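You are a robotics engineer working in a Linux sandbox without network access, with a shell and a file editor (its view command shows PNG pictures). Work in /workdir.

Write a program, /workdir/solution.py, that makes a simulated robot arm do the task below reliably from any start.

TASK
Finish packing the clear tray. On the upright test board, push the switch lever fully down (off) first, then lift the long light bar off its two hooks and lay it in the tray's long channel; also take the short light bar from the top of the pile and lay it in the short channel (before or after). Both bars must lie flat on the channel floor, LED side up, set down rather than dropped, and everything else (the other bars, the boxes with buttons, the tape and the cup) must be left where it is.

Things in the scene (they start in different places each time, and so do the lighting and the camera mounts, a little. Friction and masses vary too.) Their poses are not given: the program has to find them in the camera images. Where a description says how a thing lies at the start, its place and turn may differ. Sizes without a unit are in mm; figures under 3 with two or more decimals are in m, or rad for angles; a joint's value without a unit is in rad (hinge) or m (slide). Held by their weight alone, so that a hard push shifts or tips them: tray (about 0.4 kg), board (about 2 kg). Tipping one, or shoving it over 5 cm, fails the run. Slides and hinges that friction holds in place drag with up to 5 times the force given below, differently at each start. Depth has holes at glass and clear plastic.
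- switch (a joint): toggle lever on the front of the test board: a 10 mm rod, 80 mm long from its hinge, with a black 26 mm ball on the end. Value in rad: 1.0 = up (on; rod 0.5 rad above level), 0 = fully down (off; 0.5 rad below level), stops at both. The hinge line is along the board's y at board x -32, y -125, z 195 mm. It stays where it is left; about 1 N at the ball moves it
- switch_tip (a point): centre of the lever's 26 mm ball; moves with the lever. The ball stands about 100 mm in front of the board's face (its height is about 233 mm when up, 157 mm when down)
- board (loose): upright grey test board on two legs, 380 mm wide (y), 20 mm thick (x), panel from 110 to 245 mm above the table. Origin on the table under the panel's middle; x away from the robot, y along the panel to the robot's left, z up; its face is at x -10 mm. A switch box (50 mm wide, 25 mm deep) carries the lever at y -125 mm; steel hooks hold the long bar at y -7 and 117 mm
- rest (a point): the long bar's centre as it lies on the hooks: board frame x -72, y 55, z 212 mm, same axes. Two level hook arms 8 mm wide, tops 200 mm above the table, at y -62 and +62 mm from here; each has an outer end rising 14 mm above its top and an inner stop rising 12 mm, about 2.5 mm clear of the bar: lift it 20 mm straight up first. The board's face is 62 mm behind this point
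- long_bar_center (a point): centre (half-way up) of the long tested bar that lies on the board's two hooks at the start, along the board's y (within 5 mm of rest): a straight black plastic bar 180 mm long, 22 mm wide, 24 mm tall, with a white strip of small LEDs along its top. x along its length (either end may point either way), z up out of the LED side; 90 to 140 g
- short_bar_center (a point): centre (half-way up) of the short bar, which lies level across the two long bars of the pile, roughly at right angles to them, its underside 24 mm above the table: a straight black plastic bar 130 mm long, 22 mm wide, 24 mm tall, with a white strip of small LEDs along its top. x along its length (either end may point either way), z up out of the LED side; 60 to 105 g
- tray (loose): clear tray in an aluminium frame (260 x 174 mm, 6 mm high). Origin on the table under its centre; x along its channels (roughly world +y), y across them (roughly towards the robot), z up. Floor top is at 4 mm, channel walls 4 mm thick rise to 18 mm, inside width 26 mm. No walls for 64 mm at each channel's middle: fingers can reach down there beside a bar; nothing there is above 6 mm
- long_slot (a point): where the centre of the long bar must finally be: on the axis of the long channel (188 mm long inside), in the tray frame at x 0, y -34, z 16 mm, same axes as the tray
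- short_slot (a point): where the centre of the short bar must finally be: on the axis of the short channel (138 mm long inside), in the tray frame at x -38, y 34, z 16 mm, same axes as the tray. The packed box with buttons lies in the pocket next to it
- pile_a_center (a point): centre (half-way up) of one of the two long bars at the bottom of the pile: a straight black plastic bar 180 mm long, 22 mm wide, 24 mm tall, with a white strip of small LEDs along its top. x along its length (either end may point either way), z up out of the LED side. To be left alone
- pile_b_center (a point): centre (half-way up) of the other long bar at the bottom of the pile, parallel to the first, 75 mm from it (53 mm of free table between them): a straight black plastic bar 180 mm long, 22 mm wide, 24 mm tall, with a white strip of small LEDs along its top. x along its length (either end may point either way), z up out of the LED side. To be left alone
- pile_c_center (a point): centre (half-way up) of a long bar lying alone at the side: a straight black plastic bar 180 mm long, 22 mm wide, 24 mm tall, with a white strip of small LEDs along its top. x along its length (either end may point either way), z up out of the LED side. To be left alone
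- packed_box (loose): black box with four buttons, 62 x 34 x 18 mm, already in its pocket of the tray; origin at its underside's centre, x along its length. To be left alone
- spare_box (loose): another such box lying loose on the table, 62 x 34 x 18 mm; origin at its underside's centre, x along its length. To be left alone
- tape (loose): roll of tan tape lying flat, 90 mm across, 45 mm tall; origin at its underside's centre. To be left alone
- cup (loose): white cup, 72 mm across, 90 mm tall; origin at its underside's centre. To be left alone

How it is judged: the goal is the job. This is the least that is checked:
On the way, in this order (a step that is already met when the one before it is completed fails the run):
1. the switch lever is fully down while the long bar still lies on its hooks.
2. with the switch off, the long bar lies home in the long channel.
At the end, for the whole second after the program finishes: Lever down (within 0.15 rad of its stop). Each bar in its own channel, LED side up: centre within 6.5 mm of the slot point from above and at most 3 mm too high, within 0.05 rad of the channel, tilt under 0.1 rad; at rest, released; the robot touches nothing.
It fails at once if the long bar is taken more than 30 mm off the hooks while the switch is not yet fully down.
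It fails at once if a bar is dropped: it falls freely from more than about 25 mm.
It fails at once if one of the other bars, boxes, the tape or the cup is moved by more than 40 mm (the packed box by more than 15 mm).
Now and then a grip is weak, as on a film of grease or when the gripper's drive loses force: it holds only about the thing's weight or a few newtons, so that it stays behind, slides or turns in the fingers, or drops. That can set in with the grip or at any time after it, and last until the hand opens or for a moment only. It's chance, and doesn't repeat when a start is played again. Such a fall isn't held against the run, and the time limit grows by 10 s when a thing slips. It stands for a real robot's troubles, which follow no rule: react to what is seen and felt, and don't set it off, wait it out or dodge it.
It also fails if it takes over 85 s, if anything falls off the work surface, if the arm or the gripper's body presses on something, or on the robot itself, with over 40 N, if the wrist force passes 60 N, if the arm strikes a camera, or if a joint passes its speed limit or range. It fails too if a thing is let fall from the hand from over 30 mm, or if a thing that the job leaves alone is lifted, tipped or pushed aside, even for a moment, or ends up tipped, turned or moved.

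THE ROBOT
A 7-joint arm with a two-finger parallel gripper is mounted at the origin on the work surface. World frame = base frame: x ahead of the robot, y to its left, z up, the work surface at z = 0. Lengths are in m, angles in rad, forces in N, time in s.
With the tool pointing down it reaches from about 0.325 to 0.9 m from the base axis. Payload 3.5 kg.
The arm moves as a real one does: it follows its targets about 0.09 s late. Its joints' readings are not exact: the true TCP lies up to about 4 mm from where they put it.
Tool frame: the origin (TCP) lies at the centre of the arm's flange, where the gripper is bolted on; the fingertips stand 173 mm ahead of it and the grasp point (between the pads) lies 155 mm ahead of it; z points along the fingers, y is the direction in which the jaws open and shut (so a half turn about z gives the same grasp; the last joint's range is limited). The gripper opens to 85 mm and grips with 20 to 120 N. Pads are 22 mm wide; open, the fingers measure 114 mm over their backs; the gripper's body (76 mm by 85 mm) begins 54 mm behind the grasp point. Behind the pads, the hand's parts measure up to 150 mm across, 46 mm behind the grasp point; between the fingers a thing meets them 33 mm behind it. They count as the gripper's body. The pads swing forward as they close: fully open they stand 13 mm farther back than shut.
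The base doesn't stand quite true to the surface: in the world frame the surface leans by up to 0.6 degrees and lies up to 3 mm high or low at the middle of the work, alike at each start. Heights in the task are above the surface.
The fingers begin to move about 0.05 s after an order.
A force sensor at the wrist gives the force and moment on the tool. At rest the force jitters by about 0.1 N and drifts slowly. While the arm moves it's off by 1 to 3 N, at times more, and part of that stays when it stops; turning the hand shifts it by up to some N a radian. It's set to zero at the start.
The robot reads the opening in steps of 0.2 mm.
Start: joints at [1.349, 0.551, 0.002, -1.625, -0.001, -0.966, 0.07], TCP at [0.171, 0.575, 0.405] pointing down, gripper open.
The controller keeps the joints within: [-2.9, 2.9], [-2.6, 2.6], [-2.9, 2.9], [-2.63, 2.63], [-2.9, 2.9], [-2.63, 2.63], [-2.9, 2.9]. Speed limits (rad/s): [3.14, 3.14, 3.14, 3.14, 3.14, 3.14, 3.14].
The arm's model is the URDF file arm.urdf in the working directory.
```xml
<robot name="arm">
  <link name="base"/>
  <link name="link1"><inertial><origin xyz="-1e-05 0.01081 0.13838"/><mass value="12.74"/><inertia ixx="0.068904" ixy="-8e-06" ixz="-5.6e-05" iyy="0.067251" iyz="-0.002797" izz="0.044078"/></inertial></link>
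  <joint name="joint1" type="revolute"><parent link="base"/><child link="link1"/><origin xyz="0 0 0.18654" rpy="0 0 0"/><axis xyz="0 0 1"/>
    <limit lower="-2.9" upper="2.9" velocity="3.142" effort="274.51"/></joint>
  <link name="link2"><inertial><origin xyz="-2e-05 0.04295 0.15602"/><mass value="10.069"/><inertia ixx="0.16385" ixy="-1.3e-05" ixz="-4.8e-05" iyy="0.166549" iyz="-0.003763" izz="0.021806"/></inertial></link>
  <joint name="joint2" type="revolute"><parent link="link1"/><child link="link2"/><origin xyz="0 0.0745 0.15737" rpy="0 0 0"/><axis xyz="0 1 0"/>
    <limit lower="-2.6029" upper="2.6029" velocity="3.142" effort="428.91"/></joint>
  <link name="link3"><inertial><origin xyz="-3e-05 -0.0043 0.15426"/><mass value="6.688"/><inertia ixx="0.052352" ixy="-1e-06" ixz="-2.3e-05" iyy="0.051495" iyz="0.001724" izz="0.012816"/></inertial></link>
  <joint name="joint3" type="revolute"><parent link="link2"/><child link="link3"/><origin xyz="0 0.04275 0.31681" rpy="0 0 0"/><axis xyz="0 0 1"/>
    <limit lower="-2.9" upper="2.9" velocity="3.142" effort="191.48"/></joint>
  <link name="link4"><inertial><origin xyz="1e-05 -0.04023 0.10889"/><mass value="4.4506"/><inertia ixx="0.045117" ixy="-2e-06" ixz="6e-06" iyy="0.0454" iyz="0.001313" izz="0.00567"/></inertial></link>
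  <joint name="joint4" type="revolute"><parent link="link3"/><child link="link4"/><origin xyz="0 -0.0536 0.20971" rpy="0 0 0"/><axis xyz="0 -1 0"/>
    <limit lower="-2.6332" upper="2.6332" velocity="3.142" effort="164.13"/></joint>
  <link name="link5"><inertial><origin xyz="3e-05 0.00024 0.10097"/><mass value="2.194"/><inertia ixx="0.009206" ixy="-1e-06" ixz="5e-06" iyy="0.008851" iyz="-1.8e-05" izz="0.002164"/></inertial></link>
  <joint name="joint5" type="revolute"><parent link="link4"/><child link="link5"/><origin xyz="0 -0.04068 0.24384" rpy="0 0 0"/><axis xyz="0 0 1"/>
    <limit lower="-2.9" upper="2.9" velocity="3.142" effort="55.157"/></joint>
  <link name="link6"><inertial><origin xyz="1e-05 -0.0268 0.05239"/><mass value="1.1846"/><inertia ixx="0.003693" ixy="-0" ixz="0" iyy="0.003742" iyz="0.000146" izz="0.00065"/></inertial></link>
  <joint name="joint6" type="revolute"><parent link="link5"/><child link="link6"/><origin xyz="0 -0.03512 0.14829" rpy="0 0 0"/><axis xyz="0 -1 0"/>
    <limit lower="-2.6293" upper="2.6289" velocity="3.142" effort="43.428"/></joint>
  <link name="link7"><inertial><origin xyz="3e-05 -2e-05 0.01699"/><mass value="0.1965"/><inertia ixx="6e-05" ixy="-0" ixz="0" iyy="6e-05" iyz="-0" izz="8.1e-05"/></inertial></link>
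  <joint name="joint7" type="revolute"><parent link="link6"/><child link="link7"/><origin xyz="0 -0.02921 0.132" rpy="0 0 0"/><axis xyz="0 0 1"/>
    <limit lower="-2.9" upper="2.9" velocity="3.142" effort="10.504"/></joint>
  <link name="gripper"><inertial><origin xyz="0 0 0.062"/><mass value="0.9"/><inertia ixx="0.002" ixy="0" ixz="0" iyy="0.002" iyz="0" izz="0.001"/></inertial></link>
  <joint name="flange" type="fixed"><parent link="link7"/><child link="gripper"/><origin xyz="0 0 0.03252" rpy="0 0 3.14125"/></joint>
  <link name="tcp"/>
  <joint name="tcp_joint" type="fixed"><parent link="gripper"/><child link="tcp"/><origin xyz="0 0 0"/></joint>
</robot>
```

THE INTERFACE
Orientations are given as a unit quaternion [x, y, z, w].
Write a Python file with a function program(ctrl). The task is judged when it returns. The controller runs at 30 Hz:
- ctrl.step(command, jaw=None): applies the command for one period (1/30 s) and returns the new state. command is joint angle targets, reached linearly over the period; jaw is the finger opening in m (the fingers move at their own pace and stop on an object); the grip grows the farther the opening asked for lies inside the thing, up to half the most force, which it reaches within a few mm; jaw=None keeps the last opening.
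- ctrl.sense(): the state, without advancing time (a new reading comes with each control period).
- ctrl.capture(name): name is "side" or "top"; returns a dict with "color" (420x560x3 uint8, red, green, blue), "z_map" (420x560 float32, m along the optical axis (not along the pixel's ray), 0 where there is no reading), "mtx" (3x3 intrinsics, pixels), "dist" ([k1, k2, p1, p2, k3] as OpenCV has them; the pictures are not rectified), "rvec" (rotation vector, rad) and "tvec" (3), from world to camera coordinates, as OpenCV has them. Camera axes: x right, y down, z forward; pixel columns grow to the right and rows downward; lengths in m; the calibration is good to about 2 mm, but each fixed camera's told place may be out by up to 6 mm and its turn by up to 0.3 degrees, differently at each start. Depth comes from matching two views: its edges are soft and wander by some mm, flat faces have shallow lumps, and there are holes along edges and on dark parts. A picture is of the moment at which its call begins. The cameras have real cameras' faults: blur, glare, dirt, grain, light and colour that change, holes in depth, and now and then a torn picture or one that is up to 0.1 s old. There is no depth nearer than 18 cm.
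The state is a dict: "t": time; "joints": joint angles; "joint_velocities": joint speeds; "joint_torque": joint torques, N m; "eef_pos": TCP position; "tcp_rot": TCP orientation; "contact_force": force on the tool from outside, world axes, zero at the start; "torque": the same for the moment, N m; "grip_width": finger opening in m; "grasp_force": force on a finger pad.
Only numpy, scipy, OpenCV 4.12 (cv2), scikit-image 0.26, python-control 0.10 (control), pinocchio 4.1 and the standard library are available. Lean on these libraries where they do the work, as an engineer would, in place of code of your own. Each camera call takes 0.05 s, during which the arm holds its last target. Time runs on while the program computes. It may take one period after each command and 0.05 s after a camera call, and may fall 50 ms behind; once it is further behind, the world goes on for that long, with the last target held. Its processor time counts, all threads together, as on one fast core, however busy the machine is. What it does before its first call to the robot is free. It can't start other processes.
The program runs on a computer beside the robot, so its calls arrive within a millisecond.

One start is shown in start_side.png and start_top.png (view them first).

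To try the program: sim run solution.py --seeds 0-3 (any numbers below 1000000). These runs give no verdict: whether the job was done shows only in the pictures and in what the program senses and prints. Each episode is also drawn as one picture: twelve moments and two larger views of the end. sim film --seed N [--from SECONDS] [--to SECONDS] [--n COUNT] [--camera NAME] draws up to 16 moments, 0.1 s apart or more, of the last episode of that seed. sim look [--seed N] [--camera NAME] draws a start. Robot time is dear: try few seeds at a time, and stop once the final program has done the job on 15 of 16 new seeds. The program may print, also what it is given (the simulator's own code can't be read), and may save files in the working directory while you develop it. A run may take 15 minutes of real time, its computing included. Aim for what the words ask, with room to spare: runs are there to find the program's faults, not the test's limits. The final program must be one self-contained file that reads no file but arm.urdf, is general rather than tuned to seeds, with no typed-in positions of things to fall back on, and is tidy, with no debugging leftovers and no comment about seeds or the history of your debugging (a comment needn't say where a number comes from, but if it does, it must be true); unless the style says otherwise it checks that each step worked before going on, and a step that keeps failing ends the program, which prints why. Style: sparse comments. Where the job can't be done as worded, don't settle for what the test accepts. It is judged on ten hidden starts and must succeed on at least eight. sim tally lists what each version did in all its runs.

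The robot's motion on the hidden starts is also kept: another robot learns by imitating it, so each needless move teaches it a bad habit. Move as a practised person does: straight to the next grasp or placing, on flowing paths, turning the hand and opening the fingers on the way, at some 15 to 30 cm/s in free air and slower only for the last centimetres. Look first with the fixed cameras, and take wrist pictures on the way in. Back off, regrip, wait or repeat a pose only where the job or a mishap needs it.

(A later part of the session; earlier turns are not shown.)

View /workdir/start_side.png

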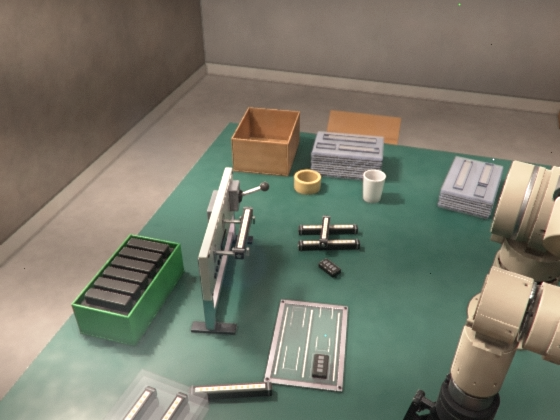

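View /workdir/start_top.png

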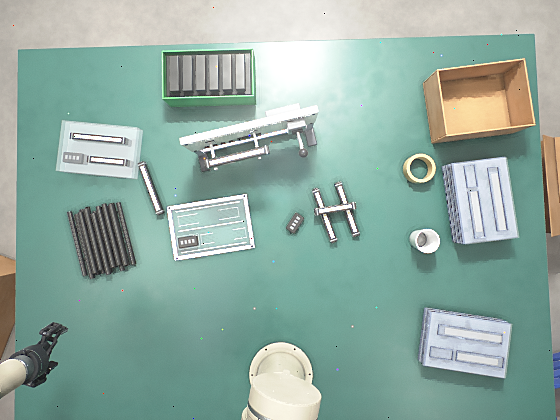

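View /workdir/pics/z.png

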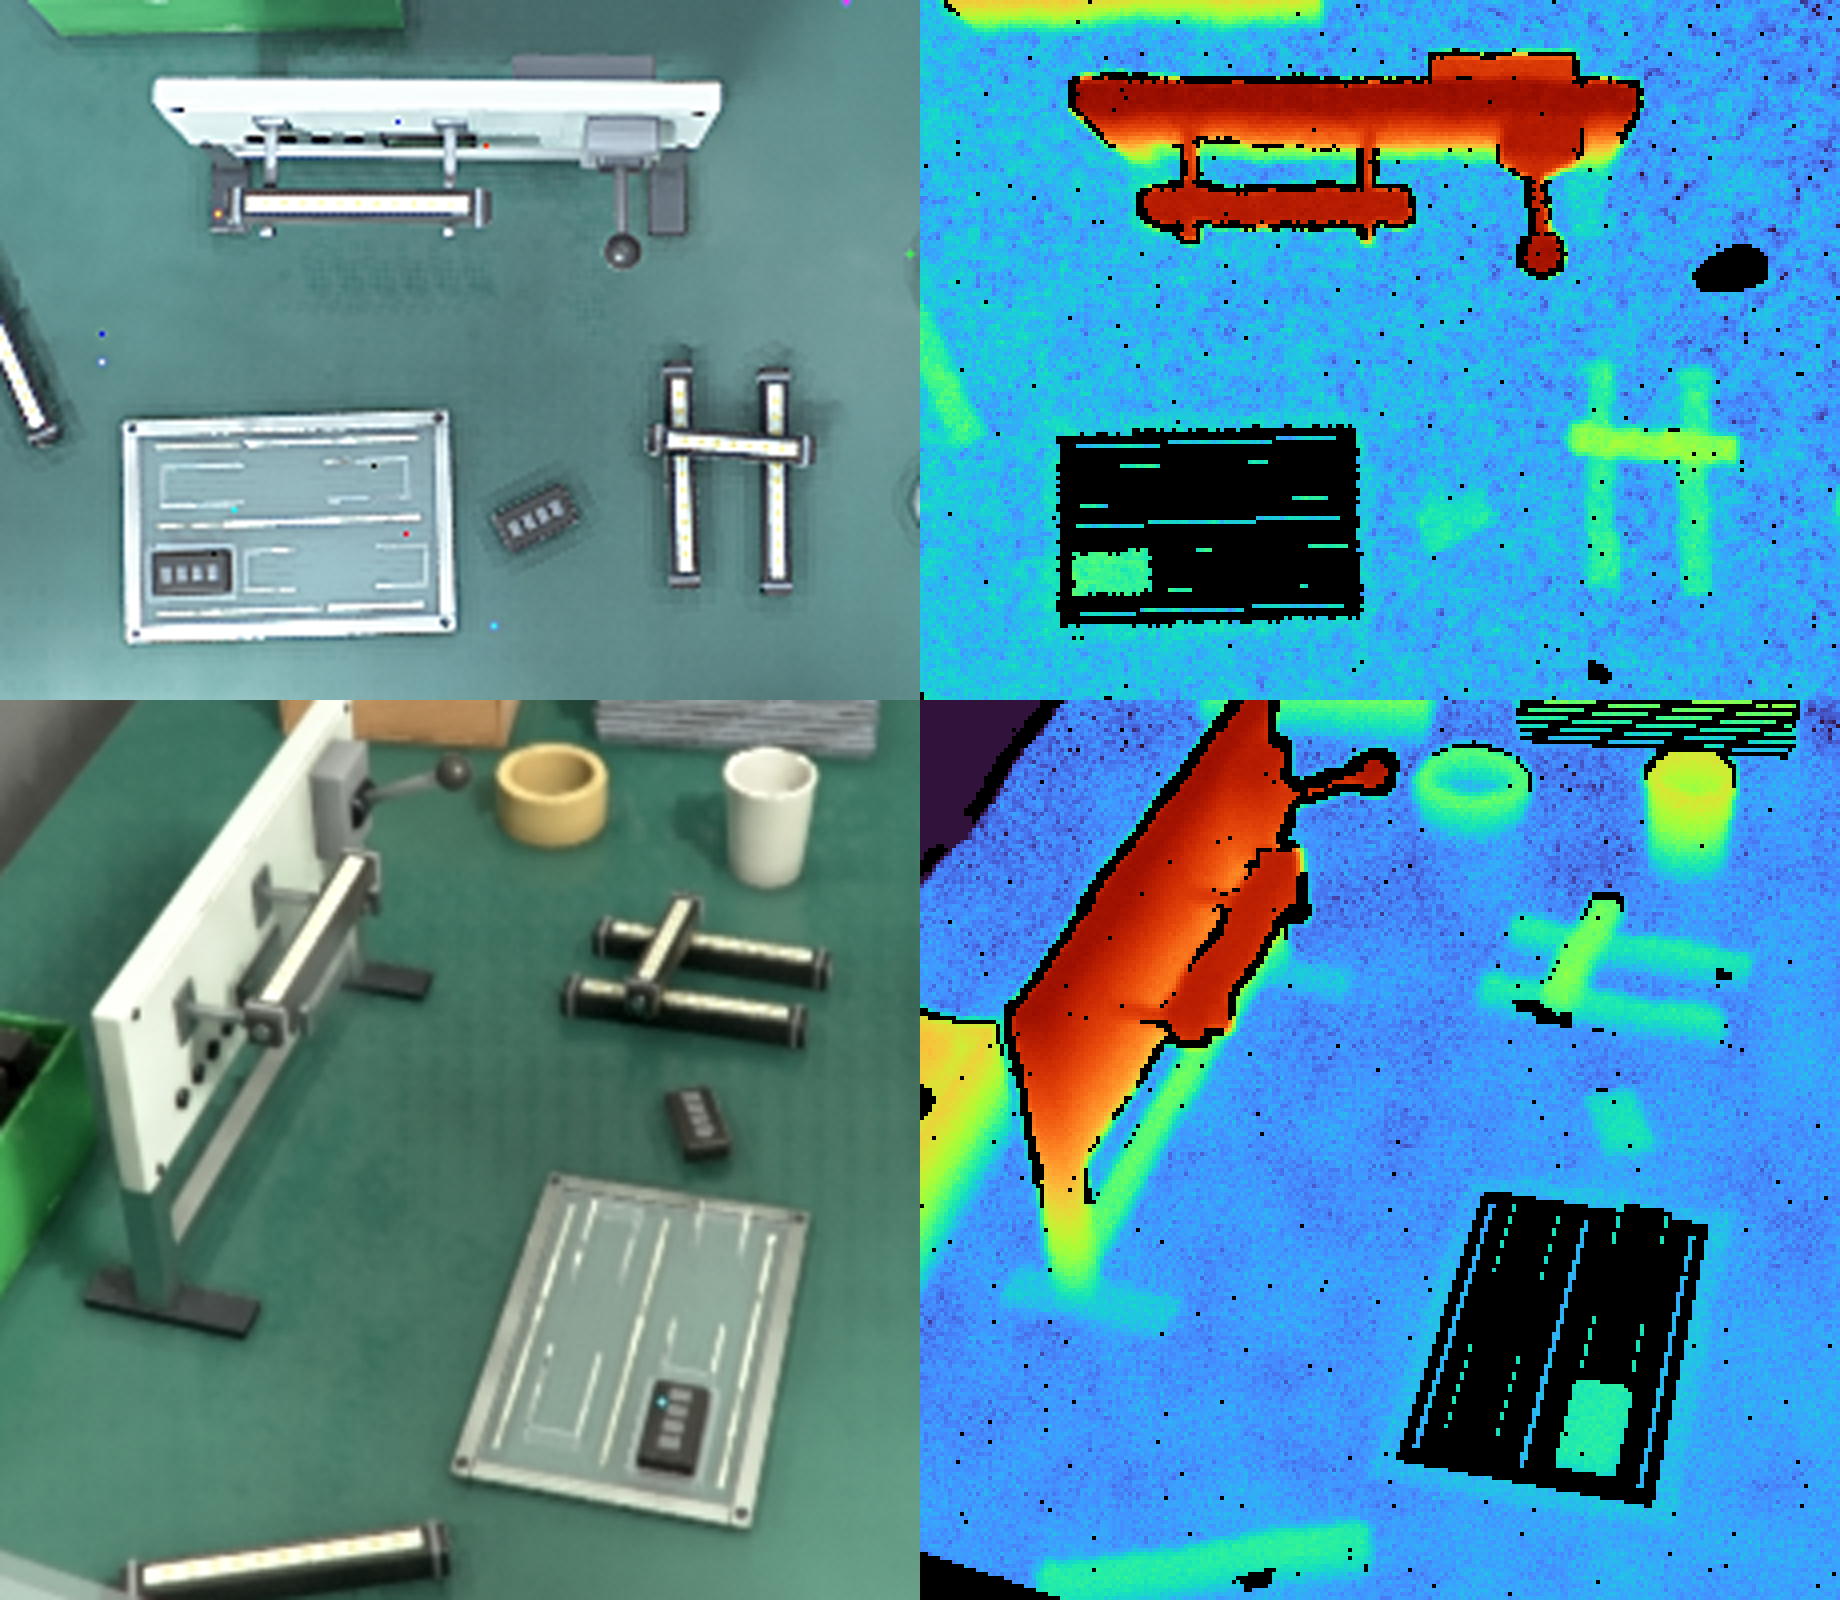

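```bash
cd /workdir; cat > dev/v3.py <<'E'
import pickle,cv2,numpy as np,sys
def cloud(c):
    R=cv2.Rodrigues(c['rvec'])[0];K=c['mtx'];v,u=np.mgrid[:420,:560]
    z=c['z_map'];P=np.dstack([(u-K[0,2])/K[0,0]*z,(v-K[1,2])/K[1,1]*z,z])
    return (P-c['tvec'])@R,z>0
ims=[]
for i in range(12):
  d=pickle.load(open(f'data/s{i}.pkl','rb'))
  for n in('top','side'):
    P,ok=cloud(d[n][0])
    m=ok&(abs(P[...,2])<.025)&(P[...,0]>.2)&(P[...,0]<.85)&(abs(P[...,1])<.45)
    Q=P[m];A=np.c_[Q[:,0]-.55,Q[:,1],np.ones(len(Q))];k=np.ones(len(Q),bool)
    for _ in range(5):
        w=np.linalg.lstsq(A[k],Q[k,2],rcond=None)[0];r=Q[:,2]-A@w;k=abs(r)<2.5*r[k].std()
    zz=np.array([c['z_map'][m] for c in d[n]]);g=(zz>0).all(0)
    print(i,n,np.round(w*1000,1),'sd',round(r[k].std()*1e3,2),'temporal',round(np.median(zz[:,g].std(0,ddof=1))*1e3,2),np.round(np.median(zz[:,g]-zz[0,g],1)*1e3,1),[int(c['color'].mean()) for c in d[n]],end=' | ')
    if n=='top':
        h=cv2.applyColorMap((np.sqrt(np.clip((P[...,2]+.015)/.28,0,1))*255).astype(np.uint8),cv2.COLORMAP_TURBO);h[~ok]=0;ims.append(h)
  print()
cv2.imwrite('pics/z.png',np.vstack([np.hstack(ims[r*3:r*3+3]) for r in range(4)]))
E
python dev/v3.py
```

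View /workdir/pics/z.png

```text
0 top [-2.8  6.6  7.2] sd 3.7 temporal 3.33 [ 0.  -0.1 -0.2 -0.1] [143, 143, 143, 143] | 0 side [-7.6  7.6 -4.7] sd 2.38 temporal 2.68 [ 0.  -0.3 -0.  -0.2] [103, 103, 103, 103] | 
1 top [-3.9  9.2  0.7] sd 3.91 temporal 3.47 [ 0.  0.  0. -0.] [133, 137, 140, 115] | 1 side [-5.6  4.3 -3.9] sd 2.47 temporal 2.7 [ 0.  -0.1 -0.1  0. ] [123, 121, 122, 123] | 
2 top [1.3 4.8 2.5] sd 3.88 temporal 3.49 [ 0.  -0.2 -0.  -0.1] [115, 146, 118, 113] | 2 side [ 1.9  6.8 -3.5] sd 2.53 temporal 2.76 [ 0.  -0.1  0.1  0.3] [106, 106, 106, 106] | 
3 top [-2.6  1.4  6.5] sd 3.85 temporal 3.47 [ 0. -0. -0. -0.] [144, 163, 166, 141] | 3 side [-1.7  0.2  5.5] sd 2.45 temporal 2.72 [ 0.  -0.  -0.   0.1] [89, 89, 88, 90] | 
4 top [-2.1  5.1  1.2] sd 3.82 temporal 3.43 [ 0.  -0.1  0.  -0.2] [150, 150, 150, 150] | 4 side [-1.2  7.6 -0.7] sd 2.53 temporal 2.73 [0.  0.3 0.1 0.1] [151, 153, 149, 151] | 
5 top [-4.4  4.6 -4.3] sd 3.91 temporal 3.48 [ 0.  0. -0. -0.] [122, 150, 122, 123] | 5 side [-4.  8. -7.] sd 2.47 temporal 2.71 [ 0.  -0.2 -0.1 -0.1] [77, 77, 76, 76] | 
6 top [-1.9  0.3  2.1] sd 3.84 temporal 3.44 [ 0.  -0.1  0.1 -0. ] [116, 117, 109, 114] | 6 side [1.7 4.4 0.2] sd 2.51 temporal 2.73 [0.  0.1 0.1 0. ] [53, 54, 54, 55] | 
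7 top [ 0.9  3.8 -0. ] sd 3.78 temporal 3.39 [ 0.  -0.1 -0.1 -0.1] [150, 139, 139, 139] | 7 side [-2.2  5.6  4. ] sd 2.46 temporal 2.66 [ 0.  0. -0.  0.] [126, 124, 125, 125] | 
8 top [-3.   5.2  4.9] sd 3.81 temporal 3.41 [ 0.  -0.2 -0.2 -0. ] [90, 58, 91, 85] | 8 side [-5.7  3.7  5.8] sd 2.52 temporal 2.76 [ 0.  -0.2 -0.1 -0.1] [102, 104, 103, 103] | 
9 top [-1.5  3.8  0.8] sd 3.9 temporal 3.47 [ 0.  -0.1 -0.2 -0.1] [191, 191, 192, 191] | 9 side [ -5.7   9.7 -12.5] sd 2.53 temporal 2.77 [ 0.  -0.1 -0.2 -0.1] [99, 99, 99, 99] | 
10 top [-3.9  9.  -1.3] sd 3.96 temporal 3.53 [ 0.  -0.2 -0.  -0.1] [113, 133, 151, 153] | 10 side [-4.7  9.2 -2.7] sd 2.6 temporal 2.81 [ 0.   0.   0.  -0.2] [94, 96, 92, 91] | 
11 top [-6.1  3.7  3.7] sd 3.95 temporal 3.46 [ 0.  -0.1 -0.   0. ] [213, 209, 207, 207] | 11 side [-2.7  7.   4.2] sd 2.49 temporal 2.74 [ 0.  -0.1 -0.   0.1] [127, 123, 118, 118] |
```

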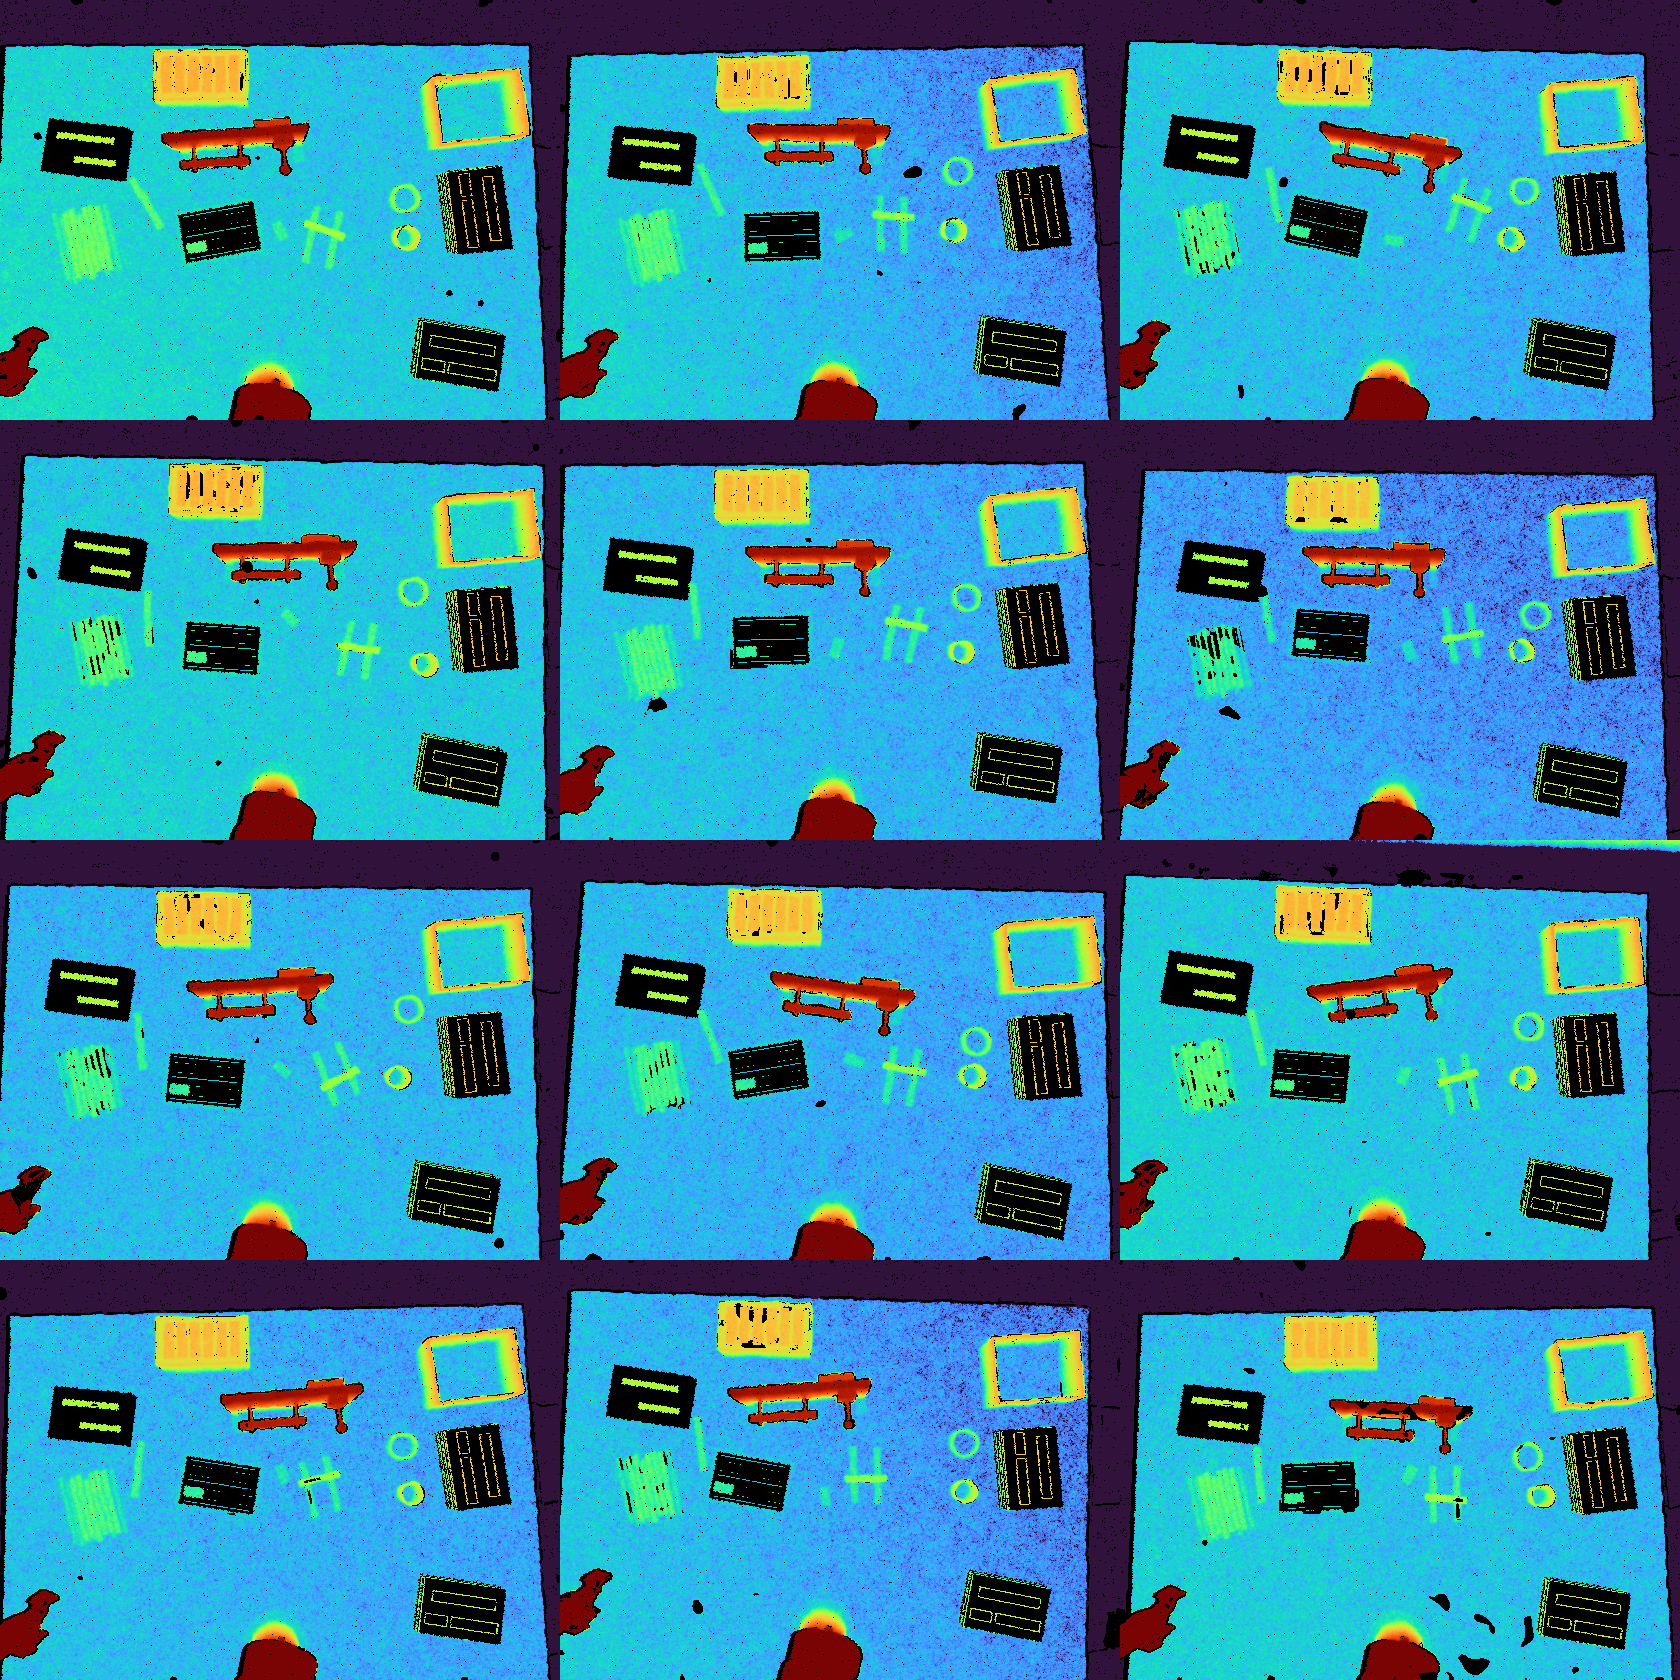

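```bash
cd /workdir; cat > dev/p0.py <<'E'
import pickle,cv2,numpy as np,time
from scipy.spatial.transform import Rotation as Rot
def pose(x,y,z,yaw=0.):
    T=np.eye(4);T[:3,:3]=Rot.from_euler('z',yaw).as_matrix();T[:3,3]=x,y,z;return T
def ap(T,p): return np.asarray(p)@T[:3,:3].T+T[:3,3]
class Cam:
    def __init__(s,shots):
        c=shots[0];s.K=c['mtx'];s.dist=c['dist'];s.T=np.eye(4);s.T[:3,:3]=cv2.Rodrigues(c['rvec'])[0];s.T[:3,3]=c['tvec']
        v,u=np.mgrid[:420,:560];xy=np.dstack([(u-s.K[0,2])/s.K[0,0],(v-s.K[1,2])/s.K[1,1]]);xy=xy/(1+s.dist[0]*(xy**2).sum(-1,keepdims=True))
        s.rays=np.dstack([xy,np.ones((420,560))])
        z=np.array([k['z_map'] for k in shots]);n=(z>0).sum(0);s.z=np.where(n>0,z.sum(0)/np.maximum(n,1),np.nan)
        s.col=np.mean([k['color'] for k in shots],0).astype(np.float32)
        P=ap(np.linalg.inv(s.T),s.rays*s.z[...,None])
        Q=P[(abs(P[...,2])<.025)&(P[...,0]>.2)&(P[...,0]<.85)&(abs(P[...,1])<.45)];A=np.c_[Q[:,:2],np.ones(len(Q))];k=np.ones(len(Q),bool)
        for _ in range(5):
            w=np.linalg.lstsq(A[k],Q[k,2],rcond=None)[0];r=Q[:,2]-A@w;k=abs(r)<2.5*r[k].std()
        L=pose(0,0,w[2]);L[:3,:3]=Rot.from_rotvec([w[1],-w[0],0]).as_matrix();s.T=s.T@L
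        s.P=ap(np.linalg.inv(s.T),s.rays*s.z[...,None]);s.h=s.P[...,2].astype(np.float32)
    def proj(s,p):
        c=ap(s.T,p);xy=c[...,:2]/c[...,2:];xy=xy*(1+s.dist[0]*(xy**2).sum(-1,keepdims=True));return xy*s.K[0,0]+s.K[:2,2]
    def patch(s,img,T,xs,ys,interp=cv2.INTER_LINEAR):
        X,Y=np.meshgrid(xs,ys);uv=s.proj(ap(T,np.dstack([X,Y,0*X]))).astype(np.float32);return cv2.remap(img,uv,None,interp)
xs=np.arange(.2,.95,.003);ys=np.arange(-.55,.55,.003)
def match(ev,rects,yaws):
    R=int(max(np.hypot(abs(r[0])+r[2]/2,abs(r[1])+r[3]/2) for r in rects)/.003)+1;g=np.arange(-R,R+1)*.003;X,Y=np.meshgrid(g,g);K=np.zeros(X.shape,np.float32)
    for x,y,l,w,v in rects:
        m=np.clip((l/2-abs(X-x))/.003+.5,0,1)*np.clip((w/2-abs(Y-y))/.003+.5,0,1);K=K*(1-m)+v*m
    K=(K/abs(K).sum()).astype(np.float32);best=(-9,)
    for a in yaws:
        k=cv2.warpAffine(K,cv2.getRotationMatrix2D((R,R),-np.degrees(a),1),K.shape)
        _,v,_,l=cv2.minMaxLoc(cv2.filter2D(ev,-1,k))
        if v>best[0]:best=(v,xs[l[0]],ys[l[1]],a)
    return best
def ev(c,z,tol):
    h=c.patch(c.h,pose(0,0,z),xs,ys,cv2.INTER_NEAREST);return np.where(np.isnan(h),0,np.where(abs(h-z)<tol,1,-1)).astype(np.float32)
if __name__=='__main__':
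  out=[]
  for i in range(12):
    d=pickle.load(open(f'data/s{i}.pkl','rb'));C=[Cam(d[n]) for n in('top','side')];r=[]
    for c in C:
        t=time.time()
        h=c.patch(c.h,pose(0,0,.004),xs,ys,cv2.INTER_NEAREST);e=np.where(np.isnan(h),1,np.where(h<.012,-1,0)).astype(np.float32)
        tr=match(e,[(0,0,.28,.194,-1),(0,0,.24,.154,1)],np.pi/2+np.arange(-.4,.4,.01))
        sb=match(ev(c,.046,.011),[(0,0,.16,.052,-.4),(0,0,.13,.022,1)],np.pi/2+np.arange(-.6,.6,.015))
        lb=match(ev(c,.222,.011),[(0,0,.21,.052,-.4),(0,0,.18,.022,1)],np.pi/2+np.arange(-.6,.6,.015))
        print(i,np.round(tr,3),np.round(sb,3),np.round(lb,3));r.append((tr,sb,lb))
    out.append(r)
  pickle.dump(out,open('data/coarse.pk','wb'))
E
python dev/p0.py
cat > dev/v4.py <<'E'
import sys;sys.path.insert(0,'dev')
from p0 import *
out=pickle.load(open('data/coarse.pk','rb'))
A={}
for i in range(12):
    d=pickle.load(open(f'data/s{i}.pkl','rb'));C=[Cam(d[n]) for n in('top','side')]
    for j,c in enumerate(C):
        for k,(z,L,W) in enumerate([(.005,.15,.1),(.048,.15,.025),(.224,.15,.025)]):
            _,x,y,a=out[i][j][k]
            p=c.patch(c.col,pose(x,y,z,a),np.arange(-L,L,.0005),np.arange(-W,W,.0005),cv2.INTER_CUBIC)
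            A.setdefault((j,k),[]).append(p)
cols=[]
for i in (0,9,11):
    cols.append(np.vstack([A[j,k][i] for j in range(2) for k in range(3)]))
cv2.imwrite('pics/z.png',np.hstack(cols)[:,:,::-1].clip(0,255).astype(np.uint8))
E
python dev/v4.py
```

View /workdir/pics/z.png

```text
0 [0.832 0.47  0.155 1.751] [ 0.872  0.473 -0.169  1.196] [0.784 0.659 0.143 1.616]
0 [0.822 0.464 0.152 1.751] [ 0.902  0.467 -0.163  1.211] [0.829 0.647 0.146 1.646]
1 [0.835 0.455 0.167 1.571] [ 0.886  0.509 -0.184  1.496] [0.801 0.674 0.092 1.571]
1 [0.825 0.458 0.152 1.571] [ 0.896  0.512 -0.184  1.466] [0.861 0.674 0.083 1.571]
2 [0.84  0.485 0.197 1.371] [ 0.881  0.563 -0.259  1.226] [0.768 0.659 0.065 1.391]
2 [0.805 0.488 0.197 1.371] [ 0.875  0.563 -0.25   1.301] [0.831 0.662 0.071 1.406]
3 [0.828 0.452 0.176 1.521] [ 0.833  0.461 -0.253  1.481] [0.747 0.662 0.032 1.601]
3 [0.818 0.452 0.179 1.521] [ 0.89   0.461 -0.247  1.481] [0.849 0.659 0.041 1.616]
4 [0.835 0.494 0.188 1.571] [ 0.885  0.539 -0.235  1.361] [0.776 0.656 0.083 1.571]
4 [0.815 0.497 0.185 1.571] [ 0.897  0.542 -0.226  1.391] [0.879 0.659 0.083 1.571]
5 [0.835 0.521 0.209 1.511] [ 0.82   0.521 -0.208  1.766] [0.842 0.668 0.11  1.571]
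5 [0.814 0.524 0.206 1.511] [ 0.885  0.53  -0.211  1.781] [0.906 0.671 0.116 1.571]
6 [0.834 0.437 0.197 1.501] [ 0.904  0.452 -0.223  2.051] [0.793 0.638 0.068 1.646]
6 [0.822 0.44  0.2   1.491] [ 0.914  0.452 -0.214  2.021] [0.827 0.638 0.08  1.646]
7 [0.828 0.467 0.212 1.761] [ 0.85   0.479 -0.211  1.421] [0.804 0.632 0.053 1.451]
7 [0.813 0.47  0.218 1.761] [ 0.913  0.482 -0.19   1.421] [0.854 0.629 0.062 1.466]
8 [0.833 0.443 0.236 1.511] [ 0.859  0.449 -0.223  1.901] [0.748 0.629 0.062 1.736]
8 [0.803 0.437 0.233 1.511] [ 0.915  0.443 -0.22   1.871] [0.767 0.62  0.068 1.721]
9 [0.835 0.5   0.167 1.381] [ 0.872  0.512 -0.148  1.781] [ 0.792  0.665 -0.004  1.631]
9 [0.813 0.497 0.167 1.391] [ 0.896  0.509 -0.142  1.781] [0.798 0.662 0.002 1.616]
10 [0.828 0.461 0.248 1.411] [ 0.873  0.482 -0.121  1.616] [0.797 0.65  0.122 1.676]
10 [0.807 0.461 0.254 1.421] [ 0.882  0.479 -0.109  1.631] [0.78  0.647 0.14  1.646]
11 [0.835 0.479 0.251 1.611] [ 0.873  0.44  -0.157  1.466] [0.727 0.623 0.041 1.526]
11 [0.82  0.494 0.251 1.611] [ 0.915  0.452 -0.145  1.496] [0.875 0.635 0.05  1.541]
```

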